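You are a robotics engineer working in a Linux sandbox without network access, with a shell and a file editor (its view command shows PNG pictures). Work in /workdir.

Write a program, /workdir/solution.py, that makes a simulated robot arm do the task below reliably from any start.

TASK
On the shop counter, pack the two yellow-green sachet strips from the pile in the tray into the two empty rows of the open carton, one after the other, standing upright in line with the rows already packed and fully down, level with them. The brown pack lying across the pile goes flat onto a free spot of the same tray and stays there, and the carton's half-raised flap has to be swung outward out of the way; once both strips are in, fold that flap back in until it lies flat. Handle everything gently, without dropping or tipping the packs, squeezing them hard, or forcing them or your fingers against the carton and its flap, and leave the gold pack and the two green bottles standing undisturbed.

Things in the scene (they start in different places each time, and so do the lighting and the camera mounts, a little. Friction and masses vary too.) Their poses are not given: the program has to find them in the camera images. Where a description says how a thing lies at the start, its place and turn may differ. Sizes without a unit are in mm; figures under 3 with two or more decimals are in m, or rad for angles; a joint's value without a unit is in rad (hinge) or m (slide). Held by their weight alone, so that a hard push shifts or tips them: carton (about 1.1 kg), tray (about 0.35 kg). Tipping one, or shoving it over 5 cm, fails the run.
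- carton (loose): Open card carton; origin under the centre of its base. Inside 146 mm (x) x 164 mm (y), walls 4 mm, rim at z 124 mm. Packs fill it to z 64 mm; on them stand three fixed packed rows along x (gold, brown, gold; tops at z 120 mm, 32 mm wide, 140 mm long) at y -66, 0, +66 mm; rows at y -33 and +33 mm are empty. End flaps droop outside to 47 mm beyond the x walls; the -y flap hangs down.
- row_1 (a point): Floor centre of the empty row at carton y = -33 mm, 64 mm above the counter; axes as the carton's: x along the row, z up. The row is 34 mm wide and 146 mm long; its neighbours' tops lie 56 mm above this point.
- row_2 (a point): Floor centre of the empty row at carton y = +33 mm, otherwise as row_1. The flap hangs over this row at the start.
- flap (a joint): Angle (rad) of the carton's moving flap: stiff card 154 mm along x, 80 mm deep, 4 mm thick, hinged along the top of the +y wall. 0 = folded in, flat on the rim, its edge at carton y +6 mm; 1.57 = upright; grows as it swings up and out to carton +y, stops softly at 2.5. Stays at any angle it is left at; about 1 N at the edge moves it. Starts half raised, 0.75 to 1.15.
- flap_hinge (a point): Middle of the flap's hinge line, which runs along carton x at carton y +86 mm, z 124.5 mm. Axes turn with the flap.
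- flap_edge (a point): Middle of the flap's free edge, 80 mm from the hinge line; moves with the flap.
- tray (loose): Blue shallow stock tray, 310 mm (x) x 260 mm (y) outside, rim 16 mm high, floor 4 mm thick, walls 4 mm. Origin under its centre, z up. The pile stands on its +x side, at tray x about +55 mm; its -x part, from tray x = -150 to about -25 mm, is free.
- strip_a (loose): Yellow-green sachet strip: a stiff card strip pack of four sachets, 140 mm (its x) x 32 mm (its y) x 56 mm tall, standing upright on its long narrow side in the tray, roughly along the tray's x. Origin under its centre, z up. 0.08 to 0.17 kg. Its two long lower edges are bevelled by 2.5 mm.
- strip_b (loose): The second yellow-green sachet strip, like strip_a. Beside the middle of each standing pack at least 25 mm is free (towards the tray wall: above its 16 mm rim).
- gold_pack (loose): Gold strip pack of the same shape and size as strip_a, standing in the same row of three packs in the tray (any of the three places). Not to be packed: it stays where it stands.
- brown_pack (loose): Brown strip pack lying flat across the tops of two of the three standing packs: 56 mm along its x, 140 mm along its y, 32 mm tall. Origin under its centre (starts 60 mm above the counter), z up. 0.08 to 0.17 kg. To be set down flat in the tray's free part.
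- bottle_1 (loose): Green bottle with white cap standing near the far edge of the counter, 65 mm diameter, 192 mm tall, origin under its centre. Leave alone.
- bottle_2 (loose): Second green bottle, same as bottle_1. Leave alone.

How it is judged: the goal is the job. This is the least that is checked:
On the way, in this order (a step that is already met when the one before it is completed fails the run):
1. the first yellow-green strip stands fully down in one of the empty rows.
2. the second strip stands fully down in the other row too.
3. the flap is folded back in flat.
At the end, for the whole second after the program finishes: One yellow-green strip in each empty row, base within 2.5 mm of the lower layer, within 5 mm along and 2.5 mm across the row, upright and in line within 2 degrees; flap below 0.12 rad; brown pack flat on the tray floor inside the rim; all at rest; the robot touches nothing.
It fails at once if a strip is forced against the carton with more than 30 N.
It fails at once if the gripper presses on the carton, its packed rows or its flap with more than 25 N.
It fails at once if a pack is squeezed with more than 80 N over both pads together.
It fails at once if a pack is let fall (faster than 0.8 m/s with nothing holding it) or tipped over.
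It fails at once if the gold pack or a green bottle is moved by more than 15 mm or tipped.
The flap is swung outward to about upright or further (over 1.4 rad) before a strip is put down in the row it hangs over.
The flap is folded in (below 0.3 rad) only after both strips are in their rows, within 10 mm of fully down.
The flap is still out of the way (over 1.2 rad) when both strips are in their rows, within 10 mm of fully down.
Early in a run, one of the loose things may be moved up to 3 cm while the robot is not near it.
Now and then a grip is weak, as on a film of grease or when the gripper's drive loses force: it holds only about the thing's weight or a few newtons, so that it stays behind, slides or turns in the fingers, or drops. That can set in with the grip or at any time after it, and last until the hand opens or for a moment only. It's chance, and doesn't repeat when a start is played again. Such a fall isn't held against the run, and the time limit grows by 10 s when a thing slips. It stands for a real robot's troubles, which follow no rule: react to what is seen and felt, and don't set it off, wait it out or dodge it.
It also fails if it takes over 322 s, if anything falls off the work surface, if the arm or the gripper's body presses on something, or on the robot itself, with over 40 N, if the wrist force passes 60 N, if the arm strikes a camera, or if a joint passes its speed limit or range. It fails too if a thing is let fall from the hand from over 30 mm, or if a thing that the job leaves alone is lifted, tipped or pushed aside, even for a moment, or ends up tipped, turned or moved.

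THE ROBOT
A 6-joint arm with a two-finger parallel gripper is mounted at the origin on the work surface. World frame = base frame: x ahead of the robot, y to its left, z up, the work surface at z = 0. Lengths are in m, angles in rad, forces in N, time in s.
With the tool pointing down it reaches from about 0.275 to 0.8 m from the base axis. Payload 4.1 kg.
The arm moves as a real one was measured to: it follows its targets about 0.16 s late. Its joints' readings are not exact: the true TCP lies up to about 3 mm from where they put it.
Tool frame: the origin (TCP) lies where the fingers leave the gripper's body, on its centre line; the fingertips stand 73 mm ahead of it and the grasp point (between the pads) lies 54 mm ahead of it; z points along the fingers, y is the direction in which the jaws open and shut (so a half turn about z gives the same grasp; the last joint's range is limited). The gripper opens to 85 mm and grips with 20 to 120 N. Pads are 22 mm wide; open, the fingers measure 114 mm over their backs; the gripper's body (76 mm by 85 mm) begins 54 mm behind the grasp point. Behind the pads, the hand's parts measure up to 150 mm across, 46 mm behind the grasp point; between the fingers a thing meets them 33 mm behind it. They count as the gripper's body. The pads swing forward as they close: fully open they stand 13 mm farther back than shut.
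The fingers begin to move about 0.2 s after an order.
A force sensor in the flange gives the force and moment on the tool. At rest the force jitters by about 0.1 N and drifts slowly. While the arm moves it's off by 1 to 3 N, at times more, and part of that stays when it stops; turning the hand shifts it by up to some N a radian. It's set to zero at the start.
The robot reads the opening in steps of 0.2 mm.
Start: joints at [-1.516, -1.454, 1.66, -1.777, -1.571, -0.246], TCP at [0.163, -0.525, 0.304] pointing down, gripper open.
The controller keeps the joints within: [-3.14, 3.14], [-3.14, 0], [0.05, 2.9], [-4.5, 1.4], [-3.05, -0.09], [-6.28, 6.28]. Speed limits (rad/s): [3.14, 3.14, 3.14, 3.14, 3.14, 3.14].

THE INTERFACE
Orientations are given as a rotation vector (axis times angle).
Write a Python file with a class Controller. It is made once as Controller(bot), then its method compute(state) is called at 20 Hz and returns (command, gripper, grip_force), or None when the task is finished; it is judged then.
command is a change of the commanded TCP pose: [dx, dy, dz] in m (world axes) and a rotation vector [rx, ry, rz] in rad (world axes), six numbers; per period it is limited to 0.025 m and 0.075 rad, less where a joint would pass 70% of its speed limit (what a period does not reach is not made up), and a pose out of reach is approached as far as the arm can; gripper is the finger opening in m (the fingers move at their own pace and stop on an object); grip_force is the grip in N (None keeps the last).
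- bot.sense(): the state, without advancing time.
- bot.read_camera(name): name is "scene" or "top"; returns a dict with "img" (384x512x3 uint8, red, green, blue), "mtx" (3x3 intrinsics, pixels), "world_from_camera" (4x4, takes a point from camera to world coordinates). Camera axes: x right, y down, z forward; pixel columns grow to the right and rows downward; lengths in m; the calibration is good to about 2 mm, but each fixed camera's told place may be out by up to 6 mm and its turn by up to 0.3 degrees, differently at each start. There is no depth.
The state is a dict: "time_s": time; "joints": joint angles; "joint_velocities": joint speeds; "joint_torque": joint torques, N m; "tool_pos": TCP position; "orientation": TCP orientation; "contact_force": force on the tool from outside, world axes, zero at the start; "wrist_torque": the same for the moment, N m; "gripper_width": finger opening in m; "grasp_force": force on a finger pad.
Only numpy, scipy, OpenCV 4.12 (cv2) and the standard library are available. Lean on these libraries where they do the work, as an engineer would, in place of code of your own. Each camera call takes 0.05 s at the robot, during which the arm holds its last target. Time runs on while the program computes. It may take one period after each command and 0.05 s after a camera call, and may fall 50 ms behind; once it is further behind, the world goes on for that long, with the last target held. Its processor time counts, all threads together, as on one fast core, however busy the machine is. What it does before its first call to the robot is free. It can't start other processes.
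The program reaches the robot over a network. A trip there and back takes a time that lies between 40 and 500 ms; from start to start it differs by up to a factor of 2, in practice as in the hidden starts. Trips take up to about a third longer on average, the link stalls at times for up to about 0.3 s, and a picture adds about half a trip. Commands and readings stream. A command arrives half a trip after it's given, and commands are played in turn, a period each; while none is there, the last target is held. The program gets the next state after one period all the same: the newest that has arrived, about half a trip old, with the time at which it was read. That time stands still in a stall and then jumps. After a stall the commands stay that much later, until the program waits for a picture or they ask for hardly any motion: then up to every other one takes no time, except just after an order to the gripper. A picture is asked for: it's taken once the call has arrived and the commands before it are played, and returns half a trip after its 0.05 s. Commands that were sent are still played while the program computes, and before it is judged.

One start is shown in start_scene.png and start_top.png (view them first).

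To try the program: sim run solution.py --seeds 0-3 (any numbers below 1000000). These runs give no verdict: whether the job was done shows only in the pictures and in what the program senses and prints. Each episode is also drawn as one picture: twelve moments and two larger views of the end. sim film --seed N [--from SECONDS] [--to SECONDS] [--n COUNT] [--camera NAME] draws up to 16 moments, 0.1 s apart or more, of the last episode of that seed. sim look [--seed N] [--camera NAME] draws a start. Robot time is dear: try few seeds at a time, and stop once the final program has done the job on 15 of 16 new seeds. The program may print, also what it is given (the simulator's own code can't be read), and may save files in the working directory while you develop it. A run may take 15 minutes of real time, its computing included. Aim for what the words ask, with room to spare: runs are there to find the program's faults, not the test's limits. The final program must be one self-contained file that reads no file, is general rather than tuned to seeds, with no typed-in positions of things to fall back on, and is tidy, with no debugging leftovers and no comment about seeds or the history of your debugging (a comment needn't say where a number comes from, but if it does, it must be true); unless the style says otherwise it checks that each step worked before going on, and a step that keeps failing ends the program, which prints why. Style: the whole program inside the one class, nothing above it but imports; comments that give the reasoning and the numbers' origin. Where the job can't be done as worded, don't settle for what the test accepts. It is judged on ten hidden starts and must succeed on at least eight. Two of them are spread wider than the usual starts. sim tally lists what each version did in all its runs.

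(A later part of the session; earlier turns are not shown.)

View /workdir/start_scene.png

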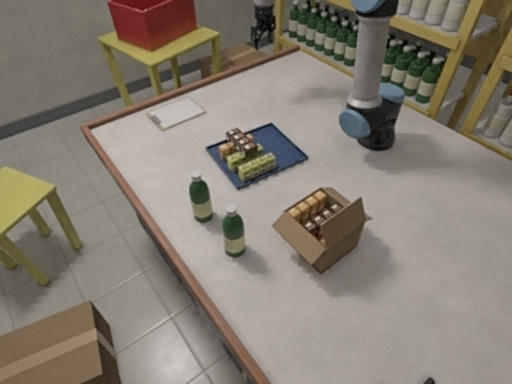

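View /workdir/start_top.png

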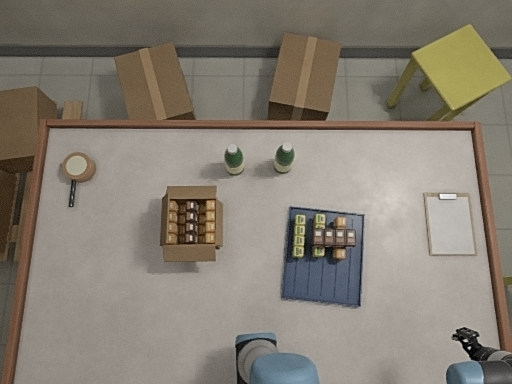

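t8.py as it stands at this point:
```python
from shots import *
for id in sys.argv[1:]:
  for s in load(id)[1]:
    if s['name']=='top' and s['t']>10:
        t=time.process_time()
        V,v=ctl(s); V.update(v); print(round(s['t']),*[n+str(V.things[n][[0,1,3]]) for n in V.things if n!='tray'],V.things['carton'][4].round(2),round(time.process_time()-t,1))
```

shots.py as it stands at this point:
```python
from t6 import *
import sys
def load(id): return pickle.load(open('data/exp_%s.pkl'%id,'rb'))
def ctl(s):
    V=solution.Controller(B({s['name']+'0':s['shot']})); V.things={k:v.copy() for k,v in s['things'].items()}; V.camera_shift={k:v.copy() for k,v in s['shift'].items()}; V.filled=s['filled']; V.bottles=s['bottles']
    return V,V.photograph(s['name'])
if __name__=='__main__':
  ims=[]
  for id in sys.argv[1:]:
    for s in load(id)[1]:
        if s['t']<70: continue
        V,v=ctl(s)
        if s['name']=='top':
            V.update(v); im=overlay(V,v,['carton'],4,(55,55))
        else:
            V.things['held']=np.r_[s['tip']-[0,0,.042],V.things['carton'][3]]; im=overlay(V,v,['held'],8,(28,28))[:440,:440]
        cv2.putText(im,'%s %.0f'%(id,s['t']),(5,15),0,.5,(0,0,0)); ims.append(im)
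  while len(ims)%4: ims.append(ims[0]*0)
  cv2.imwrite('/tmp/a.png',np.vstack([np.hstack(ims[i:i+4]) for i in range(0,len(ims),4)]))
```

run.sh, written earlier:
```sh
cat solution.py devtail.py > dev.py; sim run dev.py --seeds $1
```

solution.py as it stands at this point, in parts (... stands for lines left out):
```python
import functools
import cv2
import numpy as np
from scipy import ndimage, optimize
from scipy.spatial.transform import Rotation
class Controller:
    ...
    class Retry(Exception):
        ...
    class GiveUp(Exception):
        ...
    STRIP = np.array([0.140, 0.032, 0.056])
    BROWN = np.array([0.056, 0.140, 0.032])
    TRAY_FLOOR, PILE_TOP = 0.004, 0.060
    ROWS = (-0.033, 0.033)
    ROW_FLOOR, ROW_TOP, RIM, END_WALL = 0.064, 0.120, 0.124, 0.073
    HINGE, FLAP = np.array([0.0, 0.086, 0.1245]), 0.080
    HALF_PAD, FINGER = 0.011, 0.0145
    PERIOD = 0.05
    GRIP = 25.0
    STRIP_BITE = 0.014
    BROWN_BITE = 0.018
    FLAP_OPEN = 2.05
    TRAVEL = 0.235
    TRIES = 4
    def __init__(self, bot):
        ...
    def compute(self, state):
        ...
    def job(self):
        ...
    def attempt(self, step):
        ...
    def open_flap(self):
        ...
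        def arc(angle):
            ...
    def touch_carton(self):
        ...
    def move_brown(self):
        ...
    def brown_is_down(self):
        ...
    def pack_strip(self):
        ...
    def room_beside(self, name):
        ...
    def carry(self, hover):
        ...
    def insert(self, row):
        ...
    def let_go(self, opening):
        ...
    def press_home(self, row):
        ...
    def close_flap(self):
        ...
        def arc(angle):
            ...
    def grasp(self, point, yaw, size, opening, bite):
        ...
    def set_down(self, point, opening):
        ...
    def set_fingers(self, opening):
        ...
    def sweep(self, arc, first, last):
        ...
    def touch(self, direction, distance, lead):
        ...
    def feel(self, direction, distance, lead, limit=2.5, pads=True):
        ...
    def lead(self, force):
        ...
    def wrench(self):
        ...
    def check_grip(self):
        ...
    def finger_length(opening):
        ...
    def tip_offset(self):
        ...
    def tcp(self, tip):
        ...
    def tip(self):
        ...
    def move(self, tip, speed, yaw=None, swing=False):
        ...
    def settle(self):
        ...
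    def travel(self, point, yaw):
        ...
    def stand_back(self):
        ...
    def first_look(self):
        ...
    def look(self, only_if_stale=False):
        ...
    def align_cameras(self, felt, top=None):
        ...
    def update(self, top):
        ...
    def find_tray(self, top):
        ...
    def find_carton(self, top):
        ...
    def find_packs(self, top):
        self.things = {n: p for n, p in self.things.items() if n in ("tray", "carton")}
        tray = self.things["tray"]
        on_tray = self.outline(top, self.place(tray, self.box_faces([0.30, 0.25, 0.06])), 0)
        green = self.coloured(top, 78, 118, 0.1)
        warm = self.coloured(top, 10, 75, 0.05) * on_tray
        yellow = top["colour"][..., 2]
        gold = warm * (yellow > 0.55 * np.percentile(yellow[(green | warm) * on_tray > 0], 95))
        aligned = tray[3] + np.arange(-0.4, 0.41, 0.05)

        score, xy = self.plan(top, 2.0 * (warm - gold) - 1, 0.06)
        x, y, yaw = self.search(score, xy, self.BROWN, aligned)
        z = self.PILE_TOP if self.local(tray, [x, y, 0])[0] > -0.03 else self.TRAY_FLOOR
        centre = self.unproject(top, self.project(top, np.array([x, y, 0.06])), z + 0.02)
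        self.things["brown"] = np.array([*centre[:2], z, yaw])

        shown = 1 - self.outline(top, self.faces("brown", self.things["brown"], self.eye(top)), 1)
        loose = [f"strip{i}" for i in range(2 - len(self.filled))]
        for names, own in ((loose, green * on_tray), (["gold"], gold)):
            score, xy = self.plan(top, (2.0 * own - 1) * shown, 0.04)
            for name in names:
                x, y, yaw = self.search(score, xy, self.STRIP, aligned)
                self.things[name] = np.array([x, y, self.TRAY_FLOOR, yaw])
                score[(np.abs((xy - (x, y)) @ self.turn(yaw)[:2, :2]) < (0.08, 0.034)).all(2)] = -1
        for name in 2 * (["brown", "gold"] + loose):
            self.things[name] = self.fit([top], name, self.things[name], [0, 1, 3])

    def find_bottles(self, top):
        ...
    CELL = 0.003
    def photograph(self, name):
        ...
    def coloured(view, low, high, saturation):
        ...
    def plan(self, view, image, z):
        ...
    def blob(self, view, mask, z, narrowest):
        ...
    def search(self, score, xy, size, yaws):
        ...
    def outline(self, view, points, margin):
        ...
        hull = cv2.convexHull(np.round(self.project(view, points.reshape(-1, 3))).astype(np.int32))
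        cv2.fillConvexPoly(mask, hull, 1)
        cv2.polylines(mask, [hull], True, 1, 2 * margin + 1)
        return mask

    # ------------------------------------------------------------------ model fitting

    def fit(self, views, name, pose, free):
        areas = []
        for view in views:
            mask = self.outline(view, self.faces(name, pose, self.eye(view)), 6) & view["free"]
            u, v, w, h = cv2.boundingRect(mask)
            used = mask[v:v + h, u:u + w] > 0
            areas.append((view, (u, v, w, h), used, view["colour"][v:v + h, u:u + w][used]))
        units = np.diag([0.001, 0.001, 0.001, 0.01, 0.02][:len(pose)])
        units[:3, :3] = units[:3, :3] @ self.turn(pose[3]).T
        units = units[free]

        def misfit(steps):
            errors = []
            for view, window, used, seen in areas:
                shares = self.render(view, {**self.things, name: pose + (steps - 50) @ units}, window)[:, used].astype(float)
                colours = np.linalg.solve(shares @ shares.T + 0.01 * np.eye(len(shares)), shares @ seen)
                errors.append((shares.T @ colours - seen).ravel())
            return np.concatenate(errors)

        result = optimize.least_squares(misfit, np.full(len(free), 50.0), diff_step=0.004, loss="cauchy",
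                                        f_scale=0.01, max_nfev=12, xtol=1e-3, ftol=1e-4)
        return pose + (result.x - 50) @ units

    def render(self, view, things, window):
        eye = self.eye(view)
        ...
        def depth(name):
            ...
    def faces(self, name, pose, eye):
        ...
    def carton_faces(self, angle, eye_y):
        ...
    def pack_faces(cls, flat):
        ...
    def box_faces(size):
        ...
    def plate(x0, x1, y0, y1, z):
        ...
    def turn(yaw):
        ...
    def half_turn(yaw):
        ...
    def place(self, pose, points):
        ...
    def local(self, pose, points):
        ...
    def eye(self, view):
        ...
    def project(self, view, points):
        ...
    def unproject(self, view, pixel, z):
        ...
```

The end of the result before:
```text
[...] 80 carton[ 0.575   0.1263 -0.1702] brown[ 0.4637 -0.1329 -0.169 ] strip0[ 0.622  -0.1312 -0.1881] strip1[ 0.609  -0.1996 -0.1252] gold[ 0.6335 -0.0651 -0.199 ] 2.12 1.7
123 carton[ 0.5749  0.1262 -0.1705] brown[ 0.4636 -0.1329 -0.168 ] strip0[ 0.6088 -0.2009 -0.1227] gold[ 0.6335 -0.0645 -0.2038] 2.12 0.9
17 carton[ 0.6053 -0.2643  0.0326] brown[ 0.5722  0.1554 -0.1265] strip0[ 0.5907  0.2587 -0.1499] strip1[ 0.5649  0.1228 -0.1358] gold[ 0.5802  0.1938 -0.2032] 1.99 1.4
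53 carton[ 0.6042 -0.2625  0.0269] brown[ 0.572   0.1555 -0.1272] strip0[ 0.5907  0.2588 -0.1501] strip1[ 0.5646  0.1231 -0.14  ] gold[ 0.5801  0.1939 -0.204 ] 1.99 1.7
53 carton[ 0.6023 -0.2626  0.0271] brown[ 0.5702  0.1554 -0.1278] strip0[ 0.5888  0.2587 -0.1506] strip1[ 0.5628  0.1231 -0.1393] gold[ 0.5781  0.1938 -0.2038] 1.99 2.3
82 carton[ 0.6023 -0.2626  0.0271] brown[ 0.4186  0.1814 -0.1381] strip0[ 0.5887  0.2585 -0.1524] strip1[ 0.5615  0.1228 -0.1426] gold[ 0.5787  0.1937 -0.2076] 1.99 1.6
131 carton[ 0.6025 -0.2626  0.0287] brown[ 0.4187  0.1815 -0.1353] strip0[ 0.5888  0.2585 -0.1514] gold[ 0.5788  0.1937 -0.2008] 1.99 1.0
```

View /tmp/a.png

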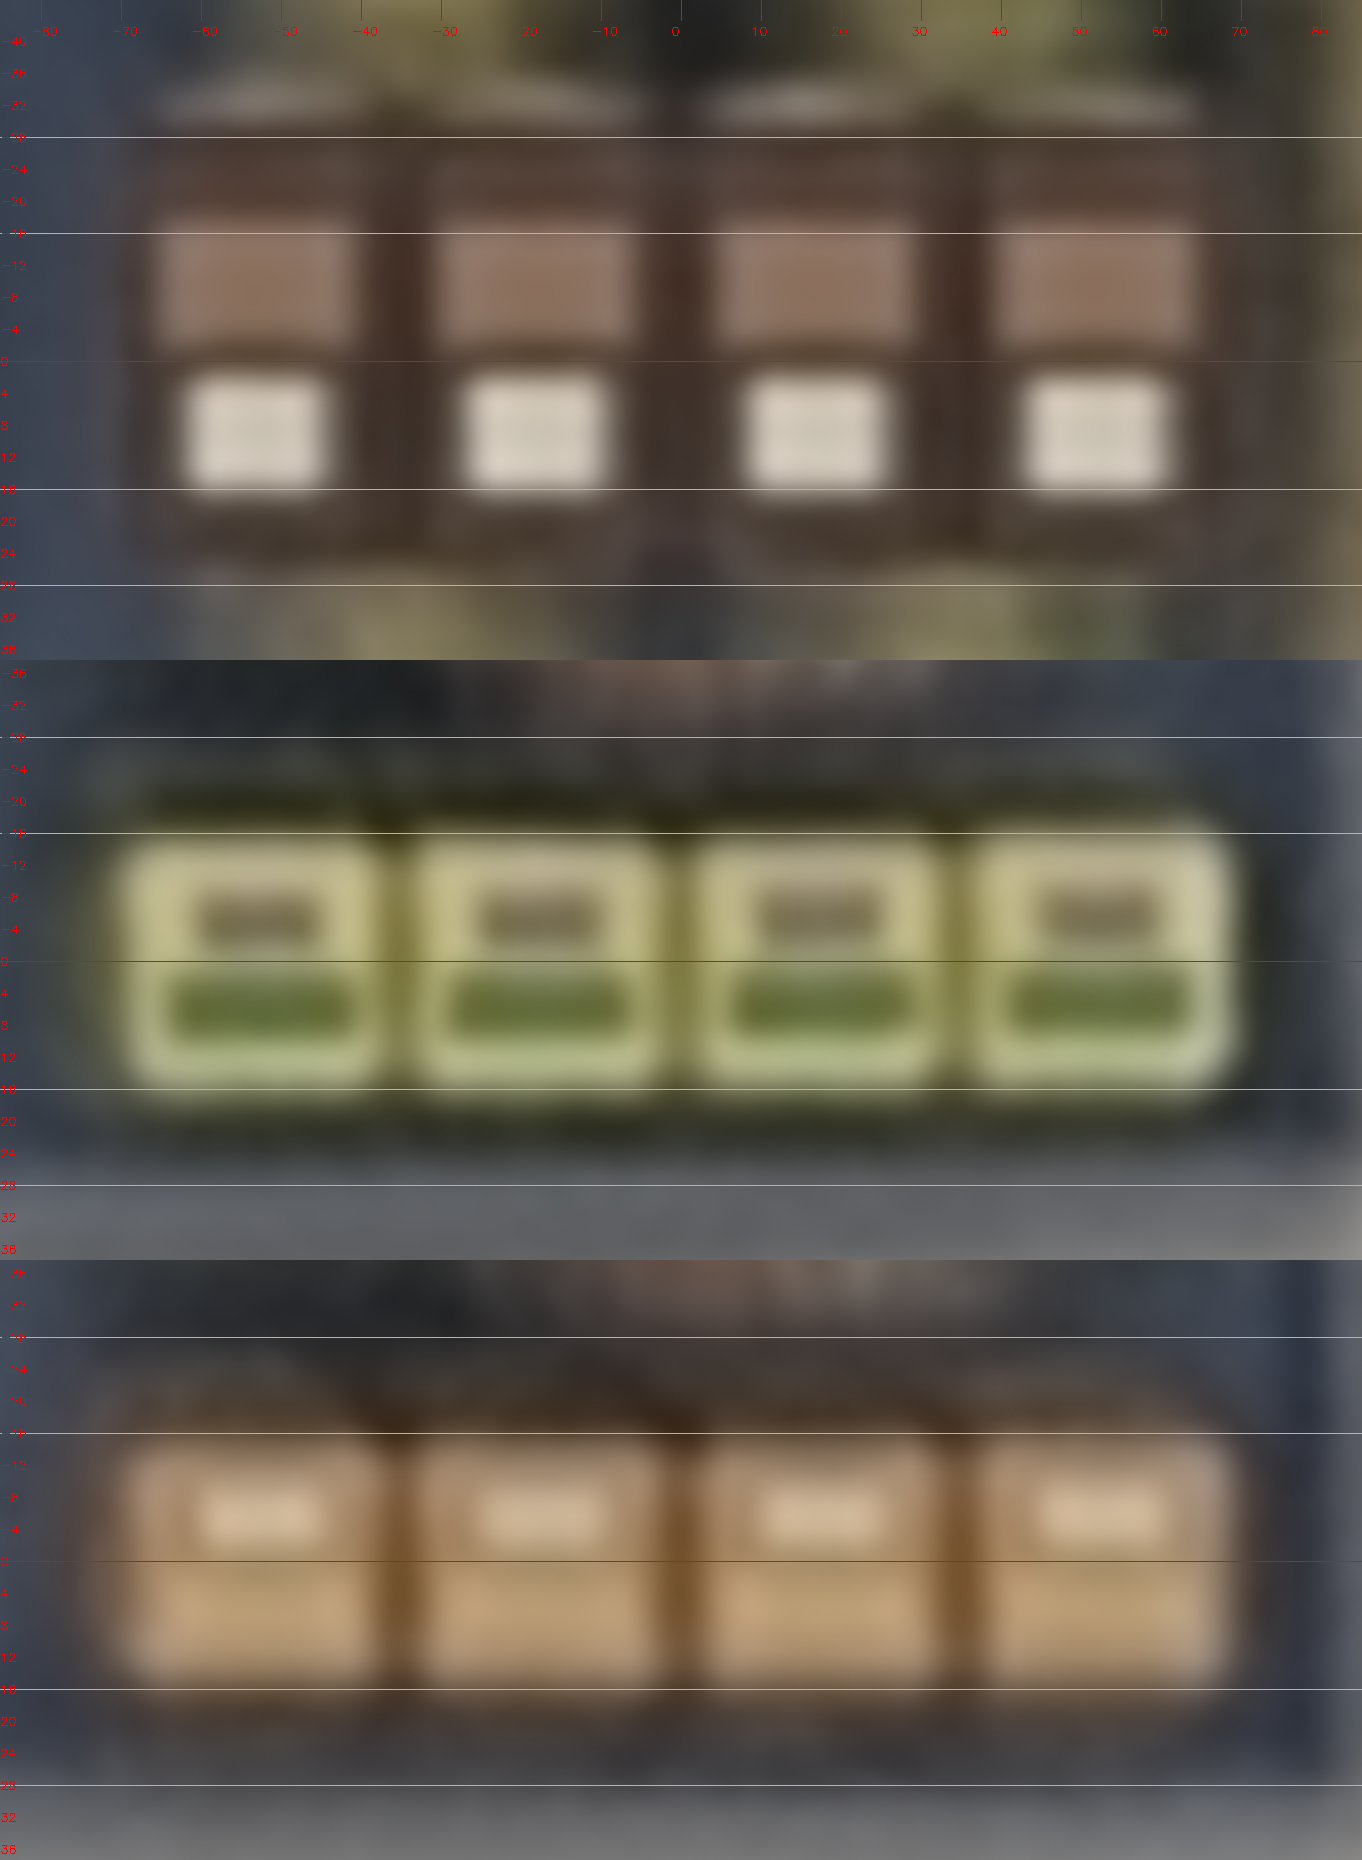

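```bash
cd /workdir; cat > ed.py <<'E'
s=open('solution.py').read()
def rep(a,b,new):
    global s
    i=s.index(a); j=s.index(b,i); s=s[:i]+new+s[j:]
def sub(a,b):
    global s
    assert a in s,a
    s=s.replace(a,b)
def save(): open('solution.py','w').write(s)
E
python3 - <<'E'
from ed import *
sub("def fit(self, views, name, pose, free):","def fit(self, views, name, pose, free, scan=None):")
sub("""        result = optimize.least_squares(misfit, np.full(len(free), 50.0), diff""","""        start = np.full(len(free), 50.0)
        if scan is not None:
            trials = start + np.outer(np.arange(-18, 19, 4), np.equal(free, scan))
            start = min(trials, key=lambda steps: np.abs(misfit(steps)).sum())
        result = optimize.least_squares(misfit, start, diff""")
sub("""        for name in 2 * (["brown", "gold"] + loose):
            self.things[name] = self.fit([top], name, self.things[name], [0, 1, 3])""","""        for name in ["brown", "gold"] + loose:
            self.things[name] = self.fit([top], name, self.things[name], [0, 1, 3], scan=int(name == "brown"))
        for name in ["brown"] + loose:
            self.things[name] = self.fit([top], name, self.things[name], [0, 1, 3])""")
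save()
E
OMP_NUM_THREADS=1 python3 t8.py 808965536 | cut -c1-90; time sh run.sh 2-5
```

```text
18 carton[ 0.5783  0.1294 -0.1679] brown[ 0.6278 -0.162  -0.1108] strip0[ 0.6111 -0.1962 -
51 carton[ 0.5775  0.1296 -0.1707] brown[ 0.6279 -0.162  -0.1109] strip0[ 0.611  -0.1962 -
51 carton[ 0.5751  0.1262 -0.1708] brown[ 0.6253 -0.1654 -0.1119] strip0[ 0.6212 -0.1304 -
80 carton[ 0.575   0.1263 -0.1702] brown[ 0.4637 -0.1329 -0.1691] strip0[ 0.622  -0.1312 -
123 carton[ 0.5749  0.1262 -0.1705] brown[ 0.4636 -0.1329 -0.168 ] strip0[ 0.6088 -0.2009 
seed 2: ran (180.72 s, 9.61 s of it while the program computed)
  peaks (forces smoothed over 0.04 s; joint_speed as a share of its limit): {'wrist_N': 25.82, 'joint_speed': 0.52}
  printed:
    id 255137360
    0.0 look carton [ 0.5657  0.1171  0.     -0.1666  1.0059] brown [ 0.07  -0.009  0.06 ] shift [0. 0.] [0. 0.] [0. 0.]
    4.9 look carton [ 0.5782  0.13    0.     -0.1654  1.0371] brown [ 0.066 -0.006  0.06 ] shift [-2.1068  2.7232] [ 3.1603 -4.0848] [0. 0.]
    19.4 look carton [ 0.5781  0.1295  0.     -0.166   2.0368] brown [ 0.068 -0.006  0.06 ] shift [-2.1068  2.7232] [ 3.1603 -4.0848] [0. 0.]
    28.8   touch_carton contact [  0.       0.     119.8731] F [-4.8 -0.7  9.2] M [-0.12  1.36 -0.  ]
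    42.8   touch_carton contact [-64.5634   0.     114.    ] F [ 3.6 -0.2 -1.4] M [ 0.06 -0.91  0.1 ]
    48.4   touch_carton contact [ -0.       5.5355 113.2072] F [-0.5 -4.6  0.2] M [-1.13  0.29  0.01]
    52.4 look carton [ 0.575   0.1264  0.     -0.1692  2.044 ] brown [ 0.067 -0.007  0.06 ] shift [-4.4768 -0.6371] [ 0.5675 -8.5136] [0. 0.]
    72.2   set_down contact [ -66.0172 -271.0562   30.8696] F [-5.6  3.5 26.2] M [ 0.98  1.91 -0.  ]
    76.5 look carton [ 0.575   0.1265  0.     -0.169   2.0429] brown [-0.097 -0.002  0.004] shift [-4.4768 -0.6371] [ 0.5675 -8.5136] [0. 0.]
    114.2   press_home contact [ -0.     -33.     120.0939] F [-4.8  0.3  9.3] M [-0.05  1.26 -0.  ]
    117.8 look carton [ 0.5748  0.1264  0.     -0.169   2.0507] brown [-0.098 -0.001  0.004] shift [-4.4768 -0.6371] [ 0.5675 -8.5136] [-0.1017  0.0181]
    156.1   press_home contact [ -0.      33.     120.0004] F [-3.9 -0.3  8.3] M [-0.11  1.07 -0.01]
    159.5 look carton [ 0.5748  0.1265  0.     -0.1698  2.048 ] brown [-0.099  0.     0.004] shift [-4.4768 -0.6371] [ 0.5675 -8.5136] [-0.1017  0.0181]
    174.7   close_flap contact [ -0.      33.4444 128.4115] F [-3.3 -0.7  6.4] M [-0.2   0.87  0.  ]
    178.1 look carton [ 0.5749  0.1267  0.     -0.1687  0.0844] brown [-0.099  0.001  0.004] shift [-4.4768 -0.6371] [ 0.5675 -8.5136] [-0.1017  0.0181]
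    Done: both strips are packed and the flap is folded in.
seed 3: ran (210.12 s, 9.26 s of it while the program computed)
  peaks (forces smoothed over 0.04 s; joint_speed as a share of its limit): {'wrist_N': 9.91, 'joint_speed': 0.63}
  printed:
    id 255227466
    0.0 look carton [ 0.5836 -0.2575  0.      0.0324  0.8932] brown [ 0.054 -0.011  0.06 ] shift [0. 0.] [0. 0.] [0. 0.]
    4.1 look carton [ 0.6053 -0.264   0.      0.0327  0.899 ] brown [ 0.055 -0.01   0.06 ] shift [0.7188 2.1201] [-1.0782 -3.1802] [0. 0.]
    18.5 look carton [ 0.6053 -0.264   0.      0.033   2.003 ] brown [ 0.055 -0.01   0.06 ] shift [0.7188 2.1201] [-1.0782 -3.1802] [0. 0.]
    27.6   touch_carton contact [  0.       0.     119.6668] F [-4.   2.1  8.4] M [ 0.61  1.13 -0.  ]
    41.5   touch_carton contact [-64.9214  -0.     114.    ] F [ 3.3  0.3 -0.8] M [ 0.21 -0.9   0.06]
    49.5   touch_carton contact [  0.      10.5435 113.2072] F [ 1.1 -3.9 -0.9] M [-0.92 -0.1   0.01]
    53.4 look carton [ 0.6023 -0.2625  0.      0.0292  2.0108] brown [ 0.055 -0.01   0.06 ] shift [-1.2863  3.1795] [-2.7812 -2.376 ] [0. 0.]
    79.9   set_down contact [-169.2704  454.987    18.627 ] F [-2.6 -0.4 10.6] M [-0.1   0.91  0.  ]
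    84.2 look carton [ 0.6023 -0.2625  0.      0.0284  2.0132] brown [-0.1   -0.002  0.004] shift [-1.2863  3.1795] [-2.7812 -2.376 ] [0. 0.]
    125.0   press_home contact [  0.     -33.     119.9667] F [-3.3  1.7  9. ] M [0.48 0.98 0.  ]
    128.5 look carton [ 0.6024 -0.2625  0.      0.0303  2.0112] brown [-0.1   -0.001  0.004] shift [-1.2863  3.1795] [-2.7812 -2.376 ] [ 1.3377 -0.1823]
    pack_strip at 141 s: the pack slipped out of the fingers
    144.8 look carton [ 0.6024 -0.2625  0.      0.03    2.0111] brown [-0.099 -0.002  0.004] shift [-1.2863  3.1795] [-2.7812 -2.376 ] [ 1.3377 -0.1823]
    185.5   press_home contact [ -0.     33.    120.068] F [-3.4  1.4  9.1] M [0.42 1.01 0.  ]
    189.0 look carton [ 0.6026 -0.2624  0.      0.0292  2.0152] brown [-0.1   -0.001  0.004] shift [-1.2863  3.1795] [-2.7812 -2.376 ] [ 1.3377 -0.1823]
    204.0   close_flap contact [ -0.      33.4444 128.4747] F [-2.4  1.   6.3] M [0.32 0.71 0.01]
    207.4 look carton [ 0.6023 -0.2624  0.      0.0306  0.0039] brown [-0.1   -0.001  0.004] shift [-1.2863  3.1795] [-2.7812 -2.376 ] [ 1.3377 -0.1823]
    Done: both strips are packed and the flap is folded in.
seed 4: ran (178.65 s, 8.82 s of it while the program computed)
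  peaks (forces smoothed over 0.04 s; joint_speed as a share of its limit): {'wrist_N': 10.49, 'joint_speed': 0.51}
  printed:
    id 254991687
    0.0 look carton [ 0.58    0.164   0.     -0.1676  0.9513] brown [ 0.062 -0.014  0.06 ] shift [0. 0.] [0. 0.] [0. 0.]
    4.4 look carton [ 0.5777  0.1619  0.     -0.1639  0.9756] brown [ 0.061 -0.015  0.06 ] shift [-1.7363 -2.7462] [2.6044 4.1193] [0. 0.]
    18.7 look carton [ 0.5959  0.153   0.     -0.1718  2.0413] brown [ 0.061 -0.014  0.06 ] shift [-1.7363 -2.7462] [2.6044 4.1193] [0. 0.]
    27.7   touch_carton contact [  0.      0.    119.802] F [-5.3 -0.5  9.3] M [-0.17  1.38 -0.  ]
    39.1   touch_carton contact [-57.514  -0.    114.   ] F [ 3.1 -0.1 -1.4] M [ 0.07 -0.8   0.09]
    46.5   touch_carton contact [ -0.       9.8681 113.2072] F [-0.9 -4.   0.6] M [-0.99  0.26  0.01]
    50.5 look carton [ 0.6005  0.153   0.     -0.1755  2.0441] brown [ 0.061 -0.014  0.06 ] shift [ 3.6871 -3.2897] [8.7128 3.0794] [0. 0.]
    74.3   set_down contact [ -39.8658 -293.1148   18.6306] F [-1.9  0.9 10.7] M [ 0.36  0.83 -0.01]
    79.0 look carton [ 0.6004  0.1529  0.     -0.1749  2.0372] brown [-0.096 -0.001  0.004] shift [ 3.6871 -3.2897] [8.7128 3.0794] [0. 0.]
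    115.0   press_home contact [  0.     -33.     120.0588] F [-3.3 -0.2  8.1] M [-0.03  0.88 -0.  ]
    118.5 look carton [ 0.6006  0.1529  0.     -0.175   2.0368] brown [-0.097 -0.001  0.004] shift [ 3.6871 -3.2897] [8.7128 3.0794] [-0.922   0.1235]
    154.3   press_home contact [ -0.      33.     119.9666] F [-3.6 -0.5  8.4] M [-0.11  0.97 -0.01]
    157.8 look carton [ 0.6007  0.1528  0.     -0.1752  2.0538] brown [-0.097 -0.001  0.004] shift [ 3.6871 -3.2897] [8.7128 3.0794] [-0.922   0.1235]
    172.8   close_flap contact [  0.      33.4444 128.3737] F [-3.  -1.1  6.3] M [-0.22  0.85  0.01]
    176.2 look carton [ 0.6006  0.153   0.     -0.1725  0.0596] brown [-0.097 -0.001  0.004] shift [ 3.6871 -3.2897] [8.7128 3.0794] [-0.922   0.1235]
    Done: both strips are packed and the flap is folded in.
seed 5: ran (198.24 s, 7.81 s of it while the program computed)
  peaks (forces smoothed over 0.04 s; joint_speed as a share of its limit): {'wrist_N': 10.02, 'joint_speed': 0.59}
  printed:
    id 255192086
    0.0 look carton [ 0.5317 -0.2685  0.     -0.0923  0.8972] brown [ 0.067 -0.014  0.06 ] shift [0. 0.] [0. 0.] [0. 0.]
    4.2 look carton [ 0.5333 -0.2725  0.     -0.0926  0.9002] brown [ 0.068 -0.014  0.06 ] shift [ 1.5615 -4.0306] [-2.3422  6.0459] [0. 0.]
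    17.7 look carton [ 0.5074 -0.2609  0.     -0.091   1.963 ] brown [ 0.068 -0.013  0.06 ] shift [ 1.5615 -4.0306] [-2.3422  6.0459] [0. 0.]
    27.1   touch_carton contact [  0.       0.     119.9735] F [-3.7  2.7  8.5] M [ 0.74  1.07 -0.  ]
    40.8   touch_carton contact [-62.1987   0.     114.    ] F [ 2.9  0.1 -0.5] M [ 0.1  -0.73  0.09]
    49.3   touch_carton contact [ -0.      11.5933 113.2072] F [-0.2 -3.3 -0.7] M [-0.76  0.05  0.02]
    52.9 look carton [ 0.5075 -0.2583  0.     -0.096   1.8363] brown [ 0.068 -0.012  0.06 ] shift [ 2.636 -1.957] [-0.4075  8.3963] [0. 0.]
    77.7   set_down contact [-113.5555  544.6052   18.469 ] F [-1.6 -1.1  9.8] M [-0.23  0.67 -0.01]
    82.0 look carton [ 0.5075 -0.2583  0.     -0.0956  1.8347] brown [-0.095 -0.     0.004] shift [ 2.636 -1.957] [-0.4075  8.3963] [0. 0.]
    124.6   press_home contact [  0.     -33.     119.9708] F [-2.4  1.8  8.3] M [ 0.53  0.67 -0.01]
    127.8 look carton [ 0.5076 -0.2584  0.     -0.0963  1.8378] brown [-0.095  0.001  0.004] shift [ 2.636 -1.957] [-0.4075  8.3963] [-3.0146  0.5652]
    173.4   press_home contact [  0.      33.     120.0812] F [-2.3  1.1  6.9] M [0.31 0.59 0.01]
    176.5 look carton [ 0.5076 -0.2584  0.     -0.0966  1.836 ] brown [-0.096 -0.001  0.004] shift [ 2.636 -1.957] [-0.4075  8.3963] [-3.0146  0.5652]
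    192.4   close_flap contact [ -0.      33.4444 128.4964] F [-2.2  0.9  5.6] M [ 0.33  0.64 -0.  ]
    195.6 look carton [ 0.5075 -0.2583  0.     -0.0957 -0.0392] brown [-0.096 -0.001  0.004] shift [ 2.636 -1.957] [-0.4075  8.3963] [-3.0146  0.5652]
    Done: both strips are packed and the flap is folded in.
seed 2 drawn, picture: /workdir/pics/film_31_2.png
seed 3 drawn, picture: /workdir/pics/film_31_3.png
seed 4 drawn, picture: /workdir/pics/film_31_4.png
seed 5 drawn, picture: /workdir/pics/film_31_5.png
4 run

real	4m22.921s
user	0m0.051s
sys	0m0.005s
```

View /workdir/pics/film_31_3.png

```bash
cd /workdir; python3 - <<'E'
from shots import *
def show(id,a,b,k=1):
  print(id)
  for l in [l for l in load(id)[0] if a<l['time_s']<b][::k]:
    print('%.2f'%l['time_s'],l['tag'],(l['tool_pos']*1e3).round(1),l['contact_force'].round(1),l['wrist_torque'].round(2),round(l['grasp_force'],2),round(l['grip']*1e3,3),round(l['gripper_width']*1e3,1))
show('255227466',138.6,141.3,2)
show('255137360',62.5,72,5)
show('255227466',115.5,121,3)
E
python3 plot.py 17 55 data/exp_255192086.pkl
```

View /tmp/p.png

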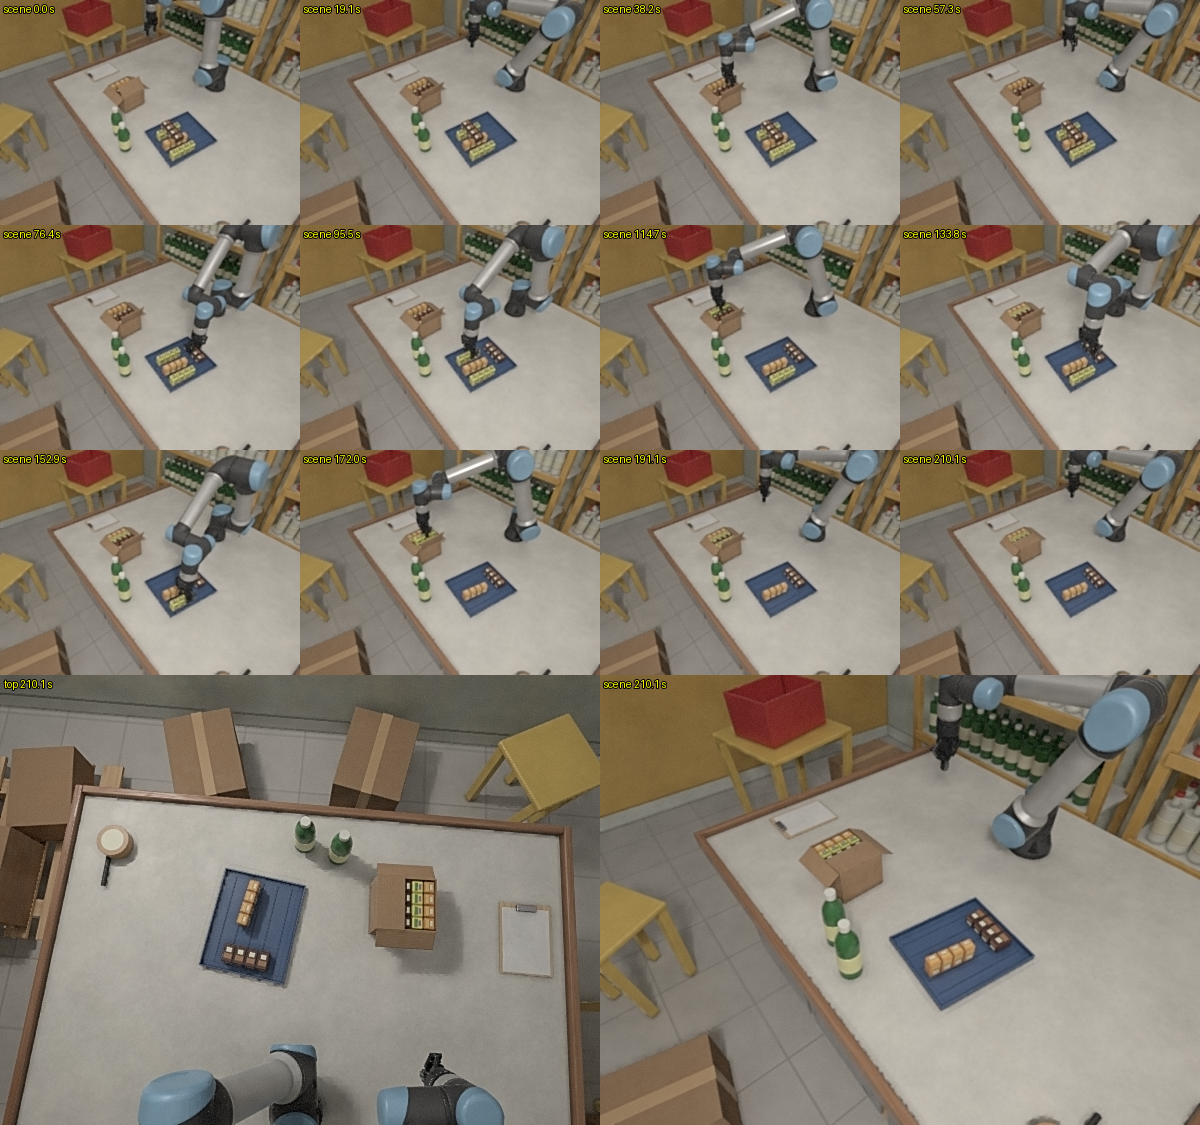

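```text
255227466
138.65 grasp [590.1 260.9 119.5] [-1.5  0.8  0.3] [-0.01  0.02 -0.  ] 0.0 52.376 52.4
138.74 grasp [590.1 260.9 119.1] [-1.1  0.6  0.1] [-0.01  0.02  0.01] 0.0 52.376 52.4
138.90 grasp [590.1 260.9 118.5] [-1.1  0.5  0.2] [-0.01  0.01 -0.  ] 0.0 52.376 52.4
139.01 grasp [590.1 260.9 118.2] [-1.5  0.3  0.2] [-0.01  0.02  0.  ] 0.0 52.376 52.4
139.11 grasp [590.1 260.9 117.7] [-1.1  0.5  0.2] [-0.02  0.02  0.02] 0.0 52.376 52.4
139.21 grasp [590.1 260.9 117.2] [-1.2  0.5  0.2] [-0.01  0.02 -0.  ] 0.0 52.376 52.4
139.29 grasp [590.1 260.9 116.9] [-1.2  0.1 -0. ] [-0.01  0.02 -0.  ] 0.0 52.376 52.4
139.41 grasp [590.1 260.9 116.3] [-1.1  0.1  0. ] [-0.    0.02  0.  ] 0.0 52.376 52.4
139.47 grasp [590.1 260.9 116.1] [-1.2  0.4 -0.1] [-0.02  0.01 -0.01] 0.0 20.0 52.4
139.54 grasp [590.1 260.9 116.1] [-1.3  0.4 -0.2] [-0.01  0.02 -0.01] 0.0 20.0 52.4
139.68 grasp [590.1 260.9 116. ] [-1.2  0.3 -0.1] [-0.    0.01 -0.  ] 0.0 20.0 52.4
139.78 grasp [590.1 260.9 116. ] [-1.3  0.1  0.1] [-0.    0.01  0.  ] 0.0 20.0 52.4
139.89 grasp [590.1 260.9 116. ] [-1.1  0.5  0. ] [-0.01  0.    0.  ] 0.0 20.0 52.4
139.97 grasp [590.1 260.9 116. ] [-1.2  0.2  0.2] [ 0.    0.02 -0.  ] 0.0 20.0 52.4
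140.11 grasp [590.1 260.9 116. ] [-1.8  0.7  1.6] [-0.19  0.13 -0.01] 0.93 20.0 35.3
140.19 grasp [590.2 260.9 116.1] [-1.   0.3  1.3] [ 0.02 -0.05  0.01] 25.22 20.0 31.3
140.26 carry [590.2 260.9 116.1] [-1.5  0.5  1.5] [0.02 0.02 0.01] 25.29 20.0 31.3
140.34 carry [590.2 260.9 116.1] [-1.2  0.6  1.6] [0.01 0.03 0.  ] 25.29 20.0 31.3
140.49 carry [590.2 260.9 116.1] [-1.1  0.7  0.9] [-0.01 -0.02  0.01] 9.56 20.0 31.8
140.57 carry [590.2 260.9 116.1] [-1.   0.5  0.7] [-0.01 -0.01  0.01] 9.32 20.0 31.8
140.70 carry [590.2 260.9 116.1] [-0.8  0.5  0.7] [-0.01 -0.03  0.02] 9.29 20.0 31.8
140.81 carry [590.1 260.9 116.3] [-0.9  0.2 -1.2] [-0.    0.01 -0.  ] 9.1 20.0 31.8
140.92 carry [590.1 260.9 117.8] [-1.4  0.3 -0.7] [-0.01  0.01  0.01] 8.62 20.0 31.8
141.01 carry [590.1 260.9 120.4] [-0.7  0.5 -1.6] [-0.01  0.01  0.  ] 7.81 20.0 31.8
141.12 carry [590.1 260.9 125. ] [-0.7  0.6 -1.6] [ 0.03  0.01 -0.01] 6.04 20.0 31.8
141.18 carry [590.1 260.9 128.6] [-1.2  0.2 -1.4] [0.02 0.01 0.  ] 8.93 20.0 31.5
141.23 carry [590.1 260.9 131.7] [-1.1  0.3 -0.6] [-0.01  0.02  0.  ] 0.0 20.0 27.0
255137360
62.51 grasp [ 625.3 -165.1  150.2] [-0.1 -0.6  0.1] [-0.01  0.    0.01] 0.0 76.0 76.0
62.77 grasp [ 625.3 -165.2  149. ] [-0.4 -0.8  0.2] [-0.01  0.    0.01] 0.0 76.0 76.0
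63.00 grasp [ 625.3 -165.2  148.1] [-0.2 -0.3  0.1] [-0.01  0.01  0.  ] 0.0 76.0 76.0
63.27 grasp [ 625.3 -165.2  146.9] [-0.8 -0.4  0.2] [0.   0.01 0.01] 0.0 76.0 76.0
63.48 grasp [ 625.3 -165.1  146.1] [-0.1 -0.4  0.4] [-0.    0.01  0.01] 0.0 76.0 76.0
63.77 grasp [ 625.3 -165.1  144.5] [-0.4 -0.4  0.3] [-0.  0.  0.] 0.0 76.0 76.0
64.03 grasp [ 625.4 -165.1  143.8] [-0.3 -0.7  0.2] [-0.01  0.01  0.01] 0.0 76.0 76.0
64.28 grasp [ 625.3 -165.2  142.5] [-0.1 -0.5  0.2] [0.01 0.01 0.02] 0.0 76.0 76.0
64.53 grasp [ 625.3 -165.2  141.4] [-0.4 -0.7  0.3] [0.   0.   0.01] 0.0 76.0 76.0
64.78 grasp [ 625.3 -165.1  140.5] [-0.6 -0.6  0.7] [-0.01  0.01  0.01] 0.0 44.0 76.0
65.02 grasp [ 625.3 -165.1  140.4] [-0.5 -0.8  0.2] [0.01 0.01 0.  ] 0.0 44.0 76.0
65.22 grasp [ 625.3 -165.2  140.4] [-0.3 -0.7  0.5] [ 0.01 -0.    0.01] 0.0 44.0 76.0
65.53 grasp [ 625.4 -165.2  140.6] [-0.5 -0.5  2.2] [0.02 0.03 0.01] 28.9 44.0 55.5
65.73 move_brown [ 625.4 -165.2  140.5] [-0.3 -0.9  1.1] [-0.02 -0.03  0.01] 6.98 44.0 55.8
66.01 move_brown [ 625.3 -165.1  140.7] [-0.1 -0.7 -0.4] [-0.01 -0.04  0.  ] 6.6 44.0 55.8
66.28 move_brown [ 625.3 -165.1  148.9] [-0.2 -0.6 -1.1] [-0.01 -0.01  0.01] 4.84 44.0 55.8
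66.52 move_brown [ 625.1 -165.1  155.6] [-0.  -0.7 -1.9] [-0.01 -0.04  0.01] 28.84 44.0 55.0
66.77 move_brown [ 619.  -163.7  156.3] [ 0.4 -0.1 -1.5] [-0.01 -0.03  0.01] 28.84 44.0 55.0
67.03 move_brown [ 602.6 -160.1  156.3] [ 0.  -0.8 -1.5] [-0.   -0.03  0.01] 28.84 44.0 55.0
67.27 move_brown [ 580.  -155.2  156.4] [ 0.3 -0.7 -1.8] [-0.01 -0.01  0.01] 28.84 44.0 55.0
67.52 move_brown [ 552.5 -149.1  156.4] [-0.6 -0.8 -2. ] [ 0.01 -0.    0.02] 28.85 44.0 55.0
67.78 move_brown [ 523.3 -142.7  156.4] [ 0.3 -1.5 -1.7] [-0.01  0.01  0.01] 28.85 44.0 55.0
68.02 move_brown [ 498.2 -137.2  156.4] [-0.1 -0.2 -0.8] [0.   0.02 0.  ] 28.85 44.0 55.0
68.27 set_down [ 477.9 -132.6  156.4] [ 0.7 -0.4 -0.8] [0.01 0.03 0.01] 28.85 44.0 55.0
68.51 set_down [ 466.7 -130.1  156.4] [-0.2 -0.6 -1.5] [0.01 0.04 0.01] 28.85 44.0 55.0
68.77 set_down [ 464.4 -129.7  153.4] [-0.6 -0.5 -1.3] [0.   0.01 0.01] 28.85 44.0 55.0
69.03 set_down [ 464.3 -129.6  140.1] [-0.1 -0.5 -1. ] [0.01 0.02 0.01] 28.85 44.0 55.0
69.28 set_down [ 464.3 -129.6  122.8] [-0.6 -0.6 -0.3] [-0.01  0.01  0.01] 28.85 44.0 55.0
69.53 set_down [ 464.2 -129.6  106.6] [-1.  -0.4 -1.6] [-0.01 -0.01  0.01] 28.85 44.0 55.0
69.77 set_down [ 464.2 -129.6  100.9] [-0.6 -0.8 -0.7] [-0.    0.01  0.02] 28.85 44.0 55.0
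70.03 set_down [ 464.2 -129.6  100.4] [-0.5 -0.8 -0.9] [-0.01 -0.    0.01] 28.85 44.0 55.0
70.25 set_down [ 464.2 -129.6  100.3] [-0.6 -0.8 -0.8] [0.   0.   0.02] 28.85 44.0 55.0
70.50 set_down [ 464.2 -129.6  100.2] [-0.7 -0.5 -0.9] [-0.   -0.    0.01] 28.85 44.0 55.0
70.77 set_down [ 464.2 -129.6   99.2] [-0.2 -0.6 -1. ] [0.01 0.01 0.02] 28.85 44.0 55.0
70.98 set_down [ 464.2 -129.6   98.7] [-0.5 -0.9 -0.5] [0.01 0.01 0.01] 28.85 44.0 55.0
71.28 set_down [ 464.2 -129.6   97.7] [-0.1 -0.8 -0.9] [0.   0.01 0.01] 28.85 44.0 55.0
71.52 set_down [ 464.4 -129.7   97.5] [-2.1  0.6  6.2] [0.26 0.52 0.01] 29.54 44.0 55.0
71.75 set_down [ 464.6 -129.8   97.2] [-5.1  2.4 21.3] [0.82 1.57 0.01] 30.98 44.0 55.0
255227466
115.52 insert [ 603.2 -295.4  192.6] [-1.3  0.3 -1.3] [-0.01  0.02 -0.  ] 25.56 20.0 31.3
115.68 insert [ 603.2 -295.4  191.8] [-1.2  0.1 -1.5] [-0.01  0.02 -0.01] 25.56 20.0 31.3
115.81 let_go [ 603.2 -295.4  191.1] [-1.3 -0.  -1.4] [-0.    0.02 -0.  ] 25.57 31.549 31.3
116.02 let_go [ 603.2 -295.4  190.8] [-1.2 -0.1 -1.2] [ 0.    0.01 -0.01] 25.56 31.609 31.3
116.15 let_go [ 603.2 -295.4  190.8] [-1.2  0.1 -1.2] [-0.    0.01  0.  ] 25.57 31.668 31.3
116.30 let_go [ 603.2 -295.4  190.8] [-1.5 -0.  -1.2] [-0.01  0.02  0.  ] 25.56 31.727 31.3
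116.46 let_go [ 603.2 -295.4  190.8] [-1.3  0.  -1.1] [-0.    0.02 -0.  ] 14.9 31.773 31.6
116.59 let_go [ 603.2 -295.4  190.8] [-1.3  0.5 -1.1] [-0.01  0.01 -0.01] 12.87 31.804 31.6
116.77 let_go [ 603.2 -295.4  190.8] [-1.4  0.1 -1.2] [-0.    0.01  0.  ] 10.73 31.83 31.8
116.90 let_go [ 603.2 -295.5  190.8] [-1.4 -0.1 -1.2] [-0.01  0.02 -0.01] 8.73 31.852 31.8
117.06 let_go [ 603.2 -295.4  190.8] [-1.3  0.2 -1. ] [-0.01  0.02 -0.01] 7.52 31.87 31.8
117.19 let_go [ 603.2 -295.4  190.8] [-1.4 -0.1 -1.1] [ 0.    0.02 -0.  ] 6.71 31.886 31.8
117.34 let_go [ 603.2 -295.4  190.8] [-1.3 -0.2 -0.8] [-0.01  0.02  0.  ] 5.8 31.9 31.9
117.51 let_go [ 603.2 -295.4  190.8] [-1.3  0.1 -1.2] [-0.02  0.02 -0.01] 4.92 31.912 31.9
117.65 let_go [ 603.2 -295.4  190.8] [-1.5  0.2 -1.1] [-0.    0.02  0.  ] 4.38 31.923 31.9
117.82 let_go [ 603.2 -295.4  190.8] [-1.5 -0.2 -1.2] [-0.01  0.01 -0.  ] 3.8 31.932 31.9
117.96 let_go [ 603.2 -295.4  190.8] [-1.1  0.1 -1. ] [-0.01  0.02 -0.01] 3.39 31.94 31.9
118.07 let_go [ 603.2 -295.4  190.8] [-1.2  0.1 -1.2] [-0.01  0.   -0.  ] 3.12 31.948 31.9
118.24 let_go [ 603.2 -295.4  190.8] [-1.4 -0.1 -0.9] [-0.01  0.02  0.  ] 2.77 31.955 31.9
118.40 let_go [ 603.2 -295.4  190.8] [-1.3  0.2 -1. ] [-0.01  0.01 -0.  ] 2.49 31.96 31.9
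118.55 let_go [ 603.2 -295.4  190.8] [-1.2 -0.1 -0.9] [-0.01  0.02 -0.01] 2.3 31.966 31.9
118.68 let_go [ 603.2 -295.4  190.8] [-1.2 -0.1 -1.1] [-0.01  0.03 -0.01] 2.1 31.971 31.9
118.86 let_go [ 603.2 -295.5  190.8] [-1.2 -0.1 -1. ] [-0.02  0.01 -0.01] 1.85 31.975 31.9
118.97 let_go [ 603.2 -295.4  190.8] [-1.3  0.  -1. ] [0.   0.01 0.  ] 1.73 31.98 31.9
119.15 let_go [ 603.2 -295.4  190.8] [-1.2 -0.1 -1. ] [-0.01  0.02 -0.01] 1.55 31.984 31.9
119.32 let_go [ 603.2 -295.4  190.8] [-1.1  0.4 -1.1] [-0.01  0.02  0.  ] 1.4 31.989 31.9
119.36 let_go [ 603.2 -295.4  190.8] [-1.5  0.1 -0.9] [-0.    0.01  0.01] 1.36 31.993 31.9
119.59 let_go [ 603.2 -295.4  190.8] [-1.3  0.1 -0.9] [-0.01  0.02  0.  ] 1.2 31.998 31.9
119.73 let_go [ 603.2 -295.4  190.8] [-1.3 -0.2 -1. ] [-0.    0.02 -0.  ] 1.09 32.002 31.9
119.88 let_go [ 603.2 -295.4  190.8] [-1.4  0.3 -1.2] [-0.01  0.02 -0.  ] 1.02 32.007 31.9
120.07 let_go [ 603.2 -295.4  190.8] [-1.1  0.2 -1. ] [-0.01  0.02 -0.  ] 0.89 32.011 31.9
120.16 let_go [ 603.2 -295.4  190.8] [-1.4  0.1 -1.1] [-0.    0.01  0.01] 0.83 32.016 31.9
120.36 let_go [ 603.2 -295.5  191. ] [-1.4 -0.1  0.2] [ 0.    0.02 -0.  ] 0.0 37.0 31.9
120.52 let_go [ 603.2 -295.5  191. ] [-1.3 -0.1 -0.1] [-0.01  0.02 -0.  ] 0.0 37.0 31.9
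120.63 let_go [ 603.2 -295.5  191. ] [-1.4 -0.1  0.1] [-0.01  0.02  0.  ] 0.0 37.0 31.9
120.77 let_go [ 603.2 -295.5  191. ] [-1.5 -0.3 -0.1] [-0.    0.01 -0.  ] 0.0 37.0 32.1
120.94 let_go [ 603.2 -295.5  191. ] [-1.8  0.1  0.2] [-0.01  0.03 -0.01] 0.0 37.0 32.1
```

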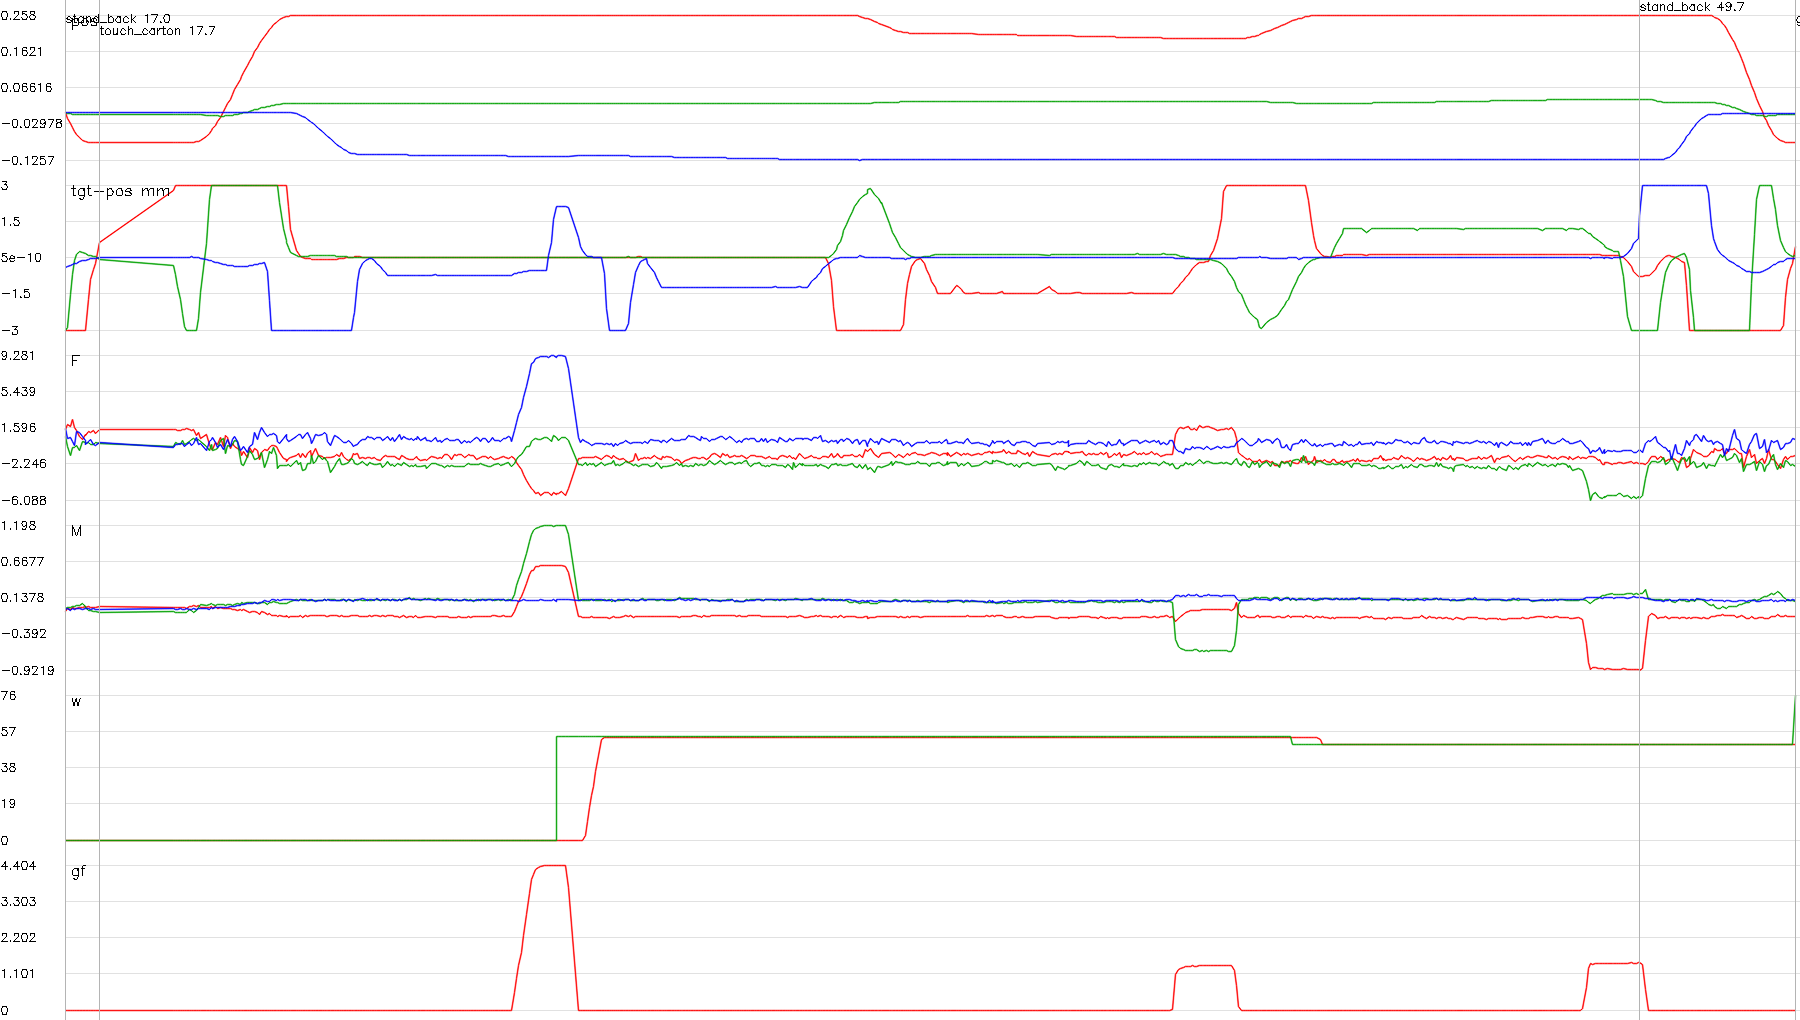

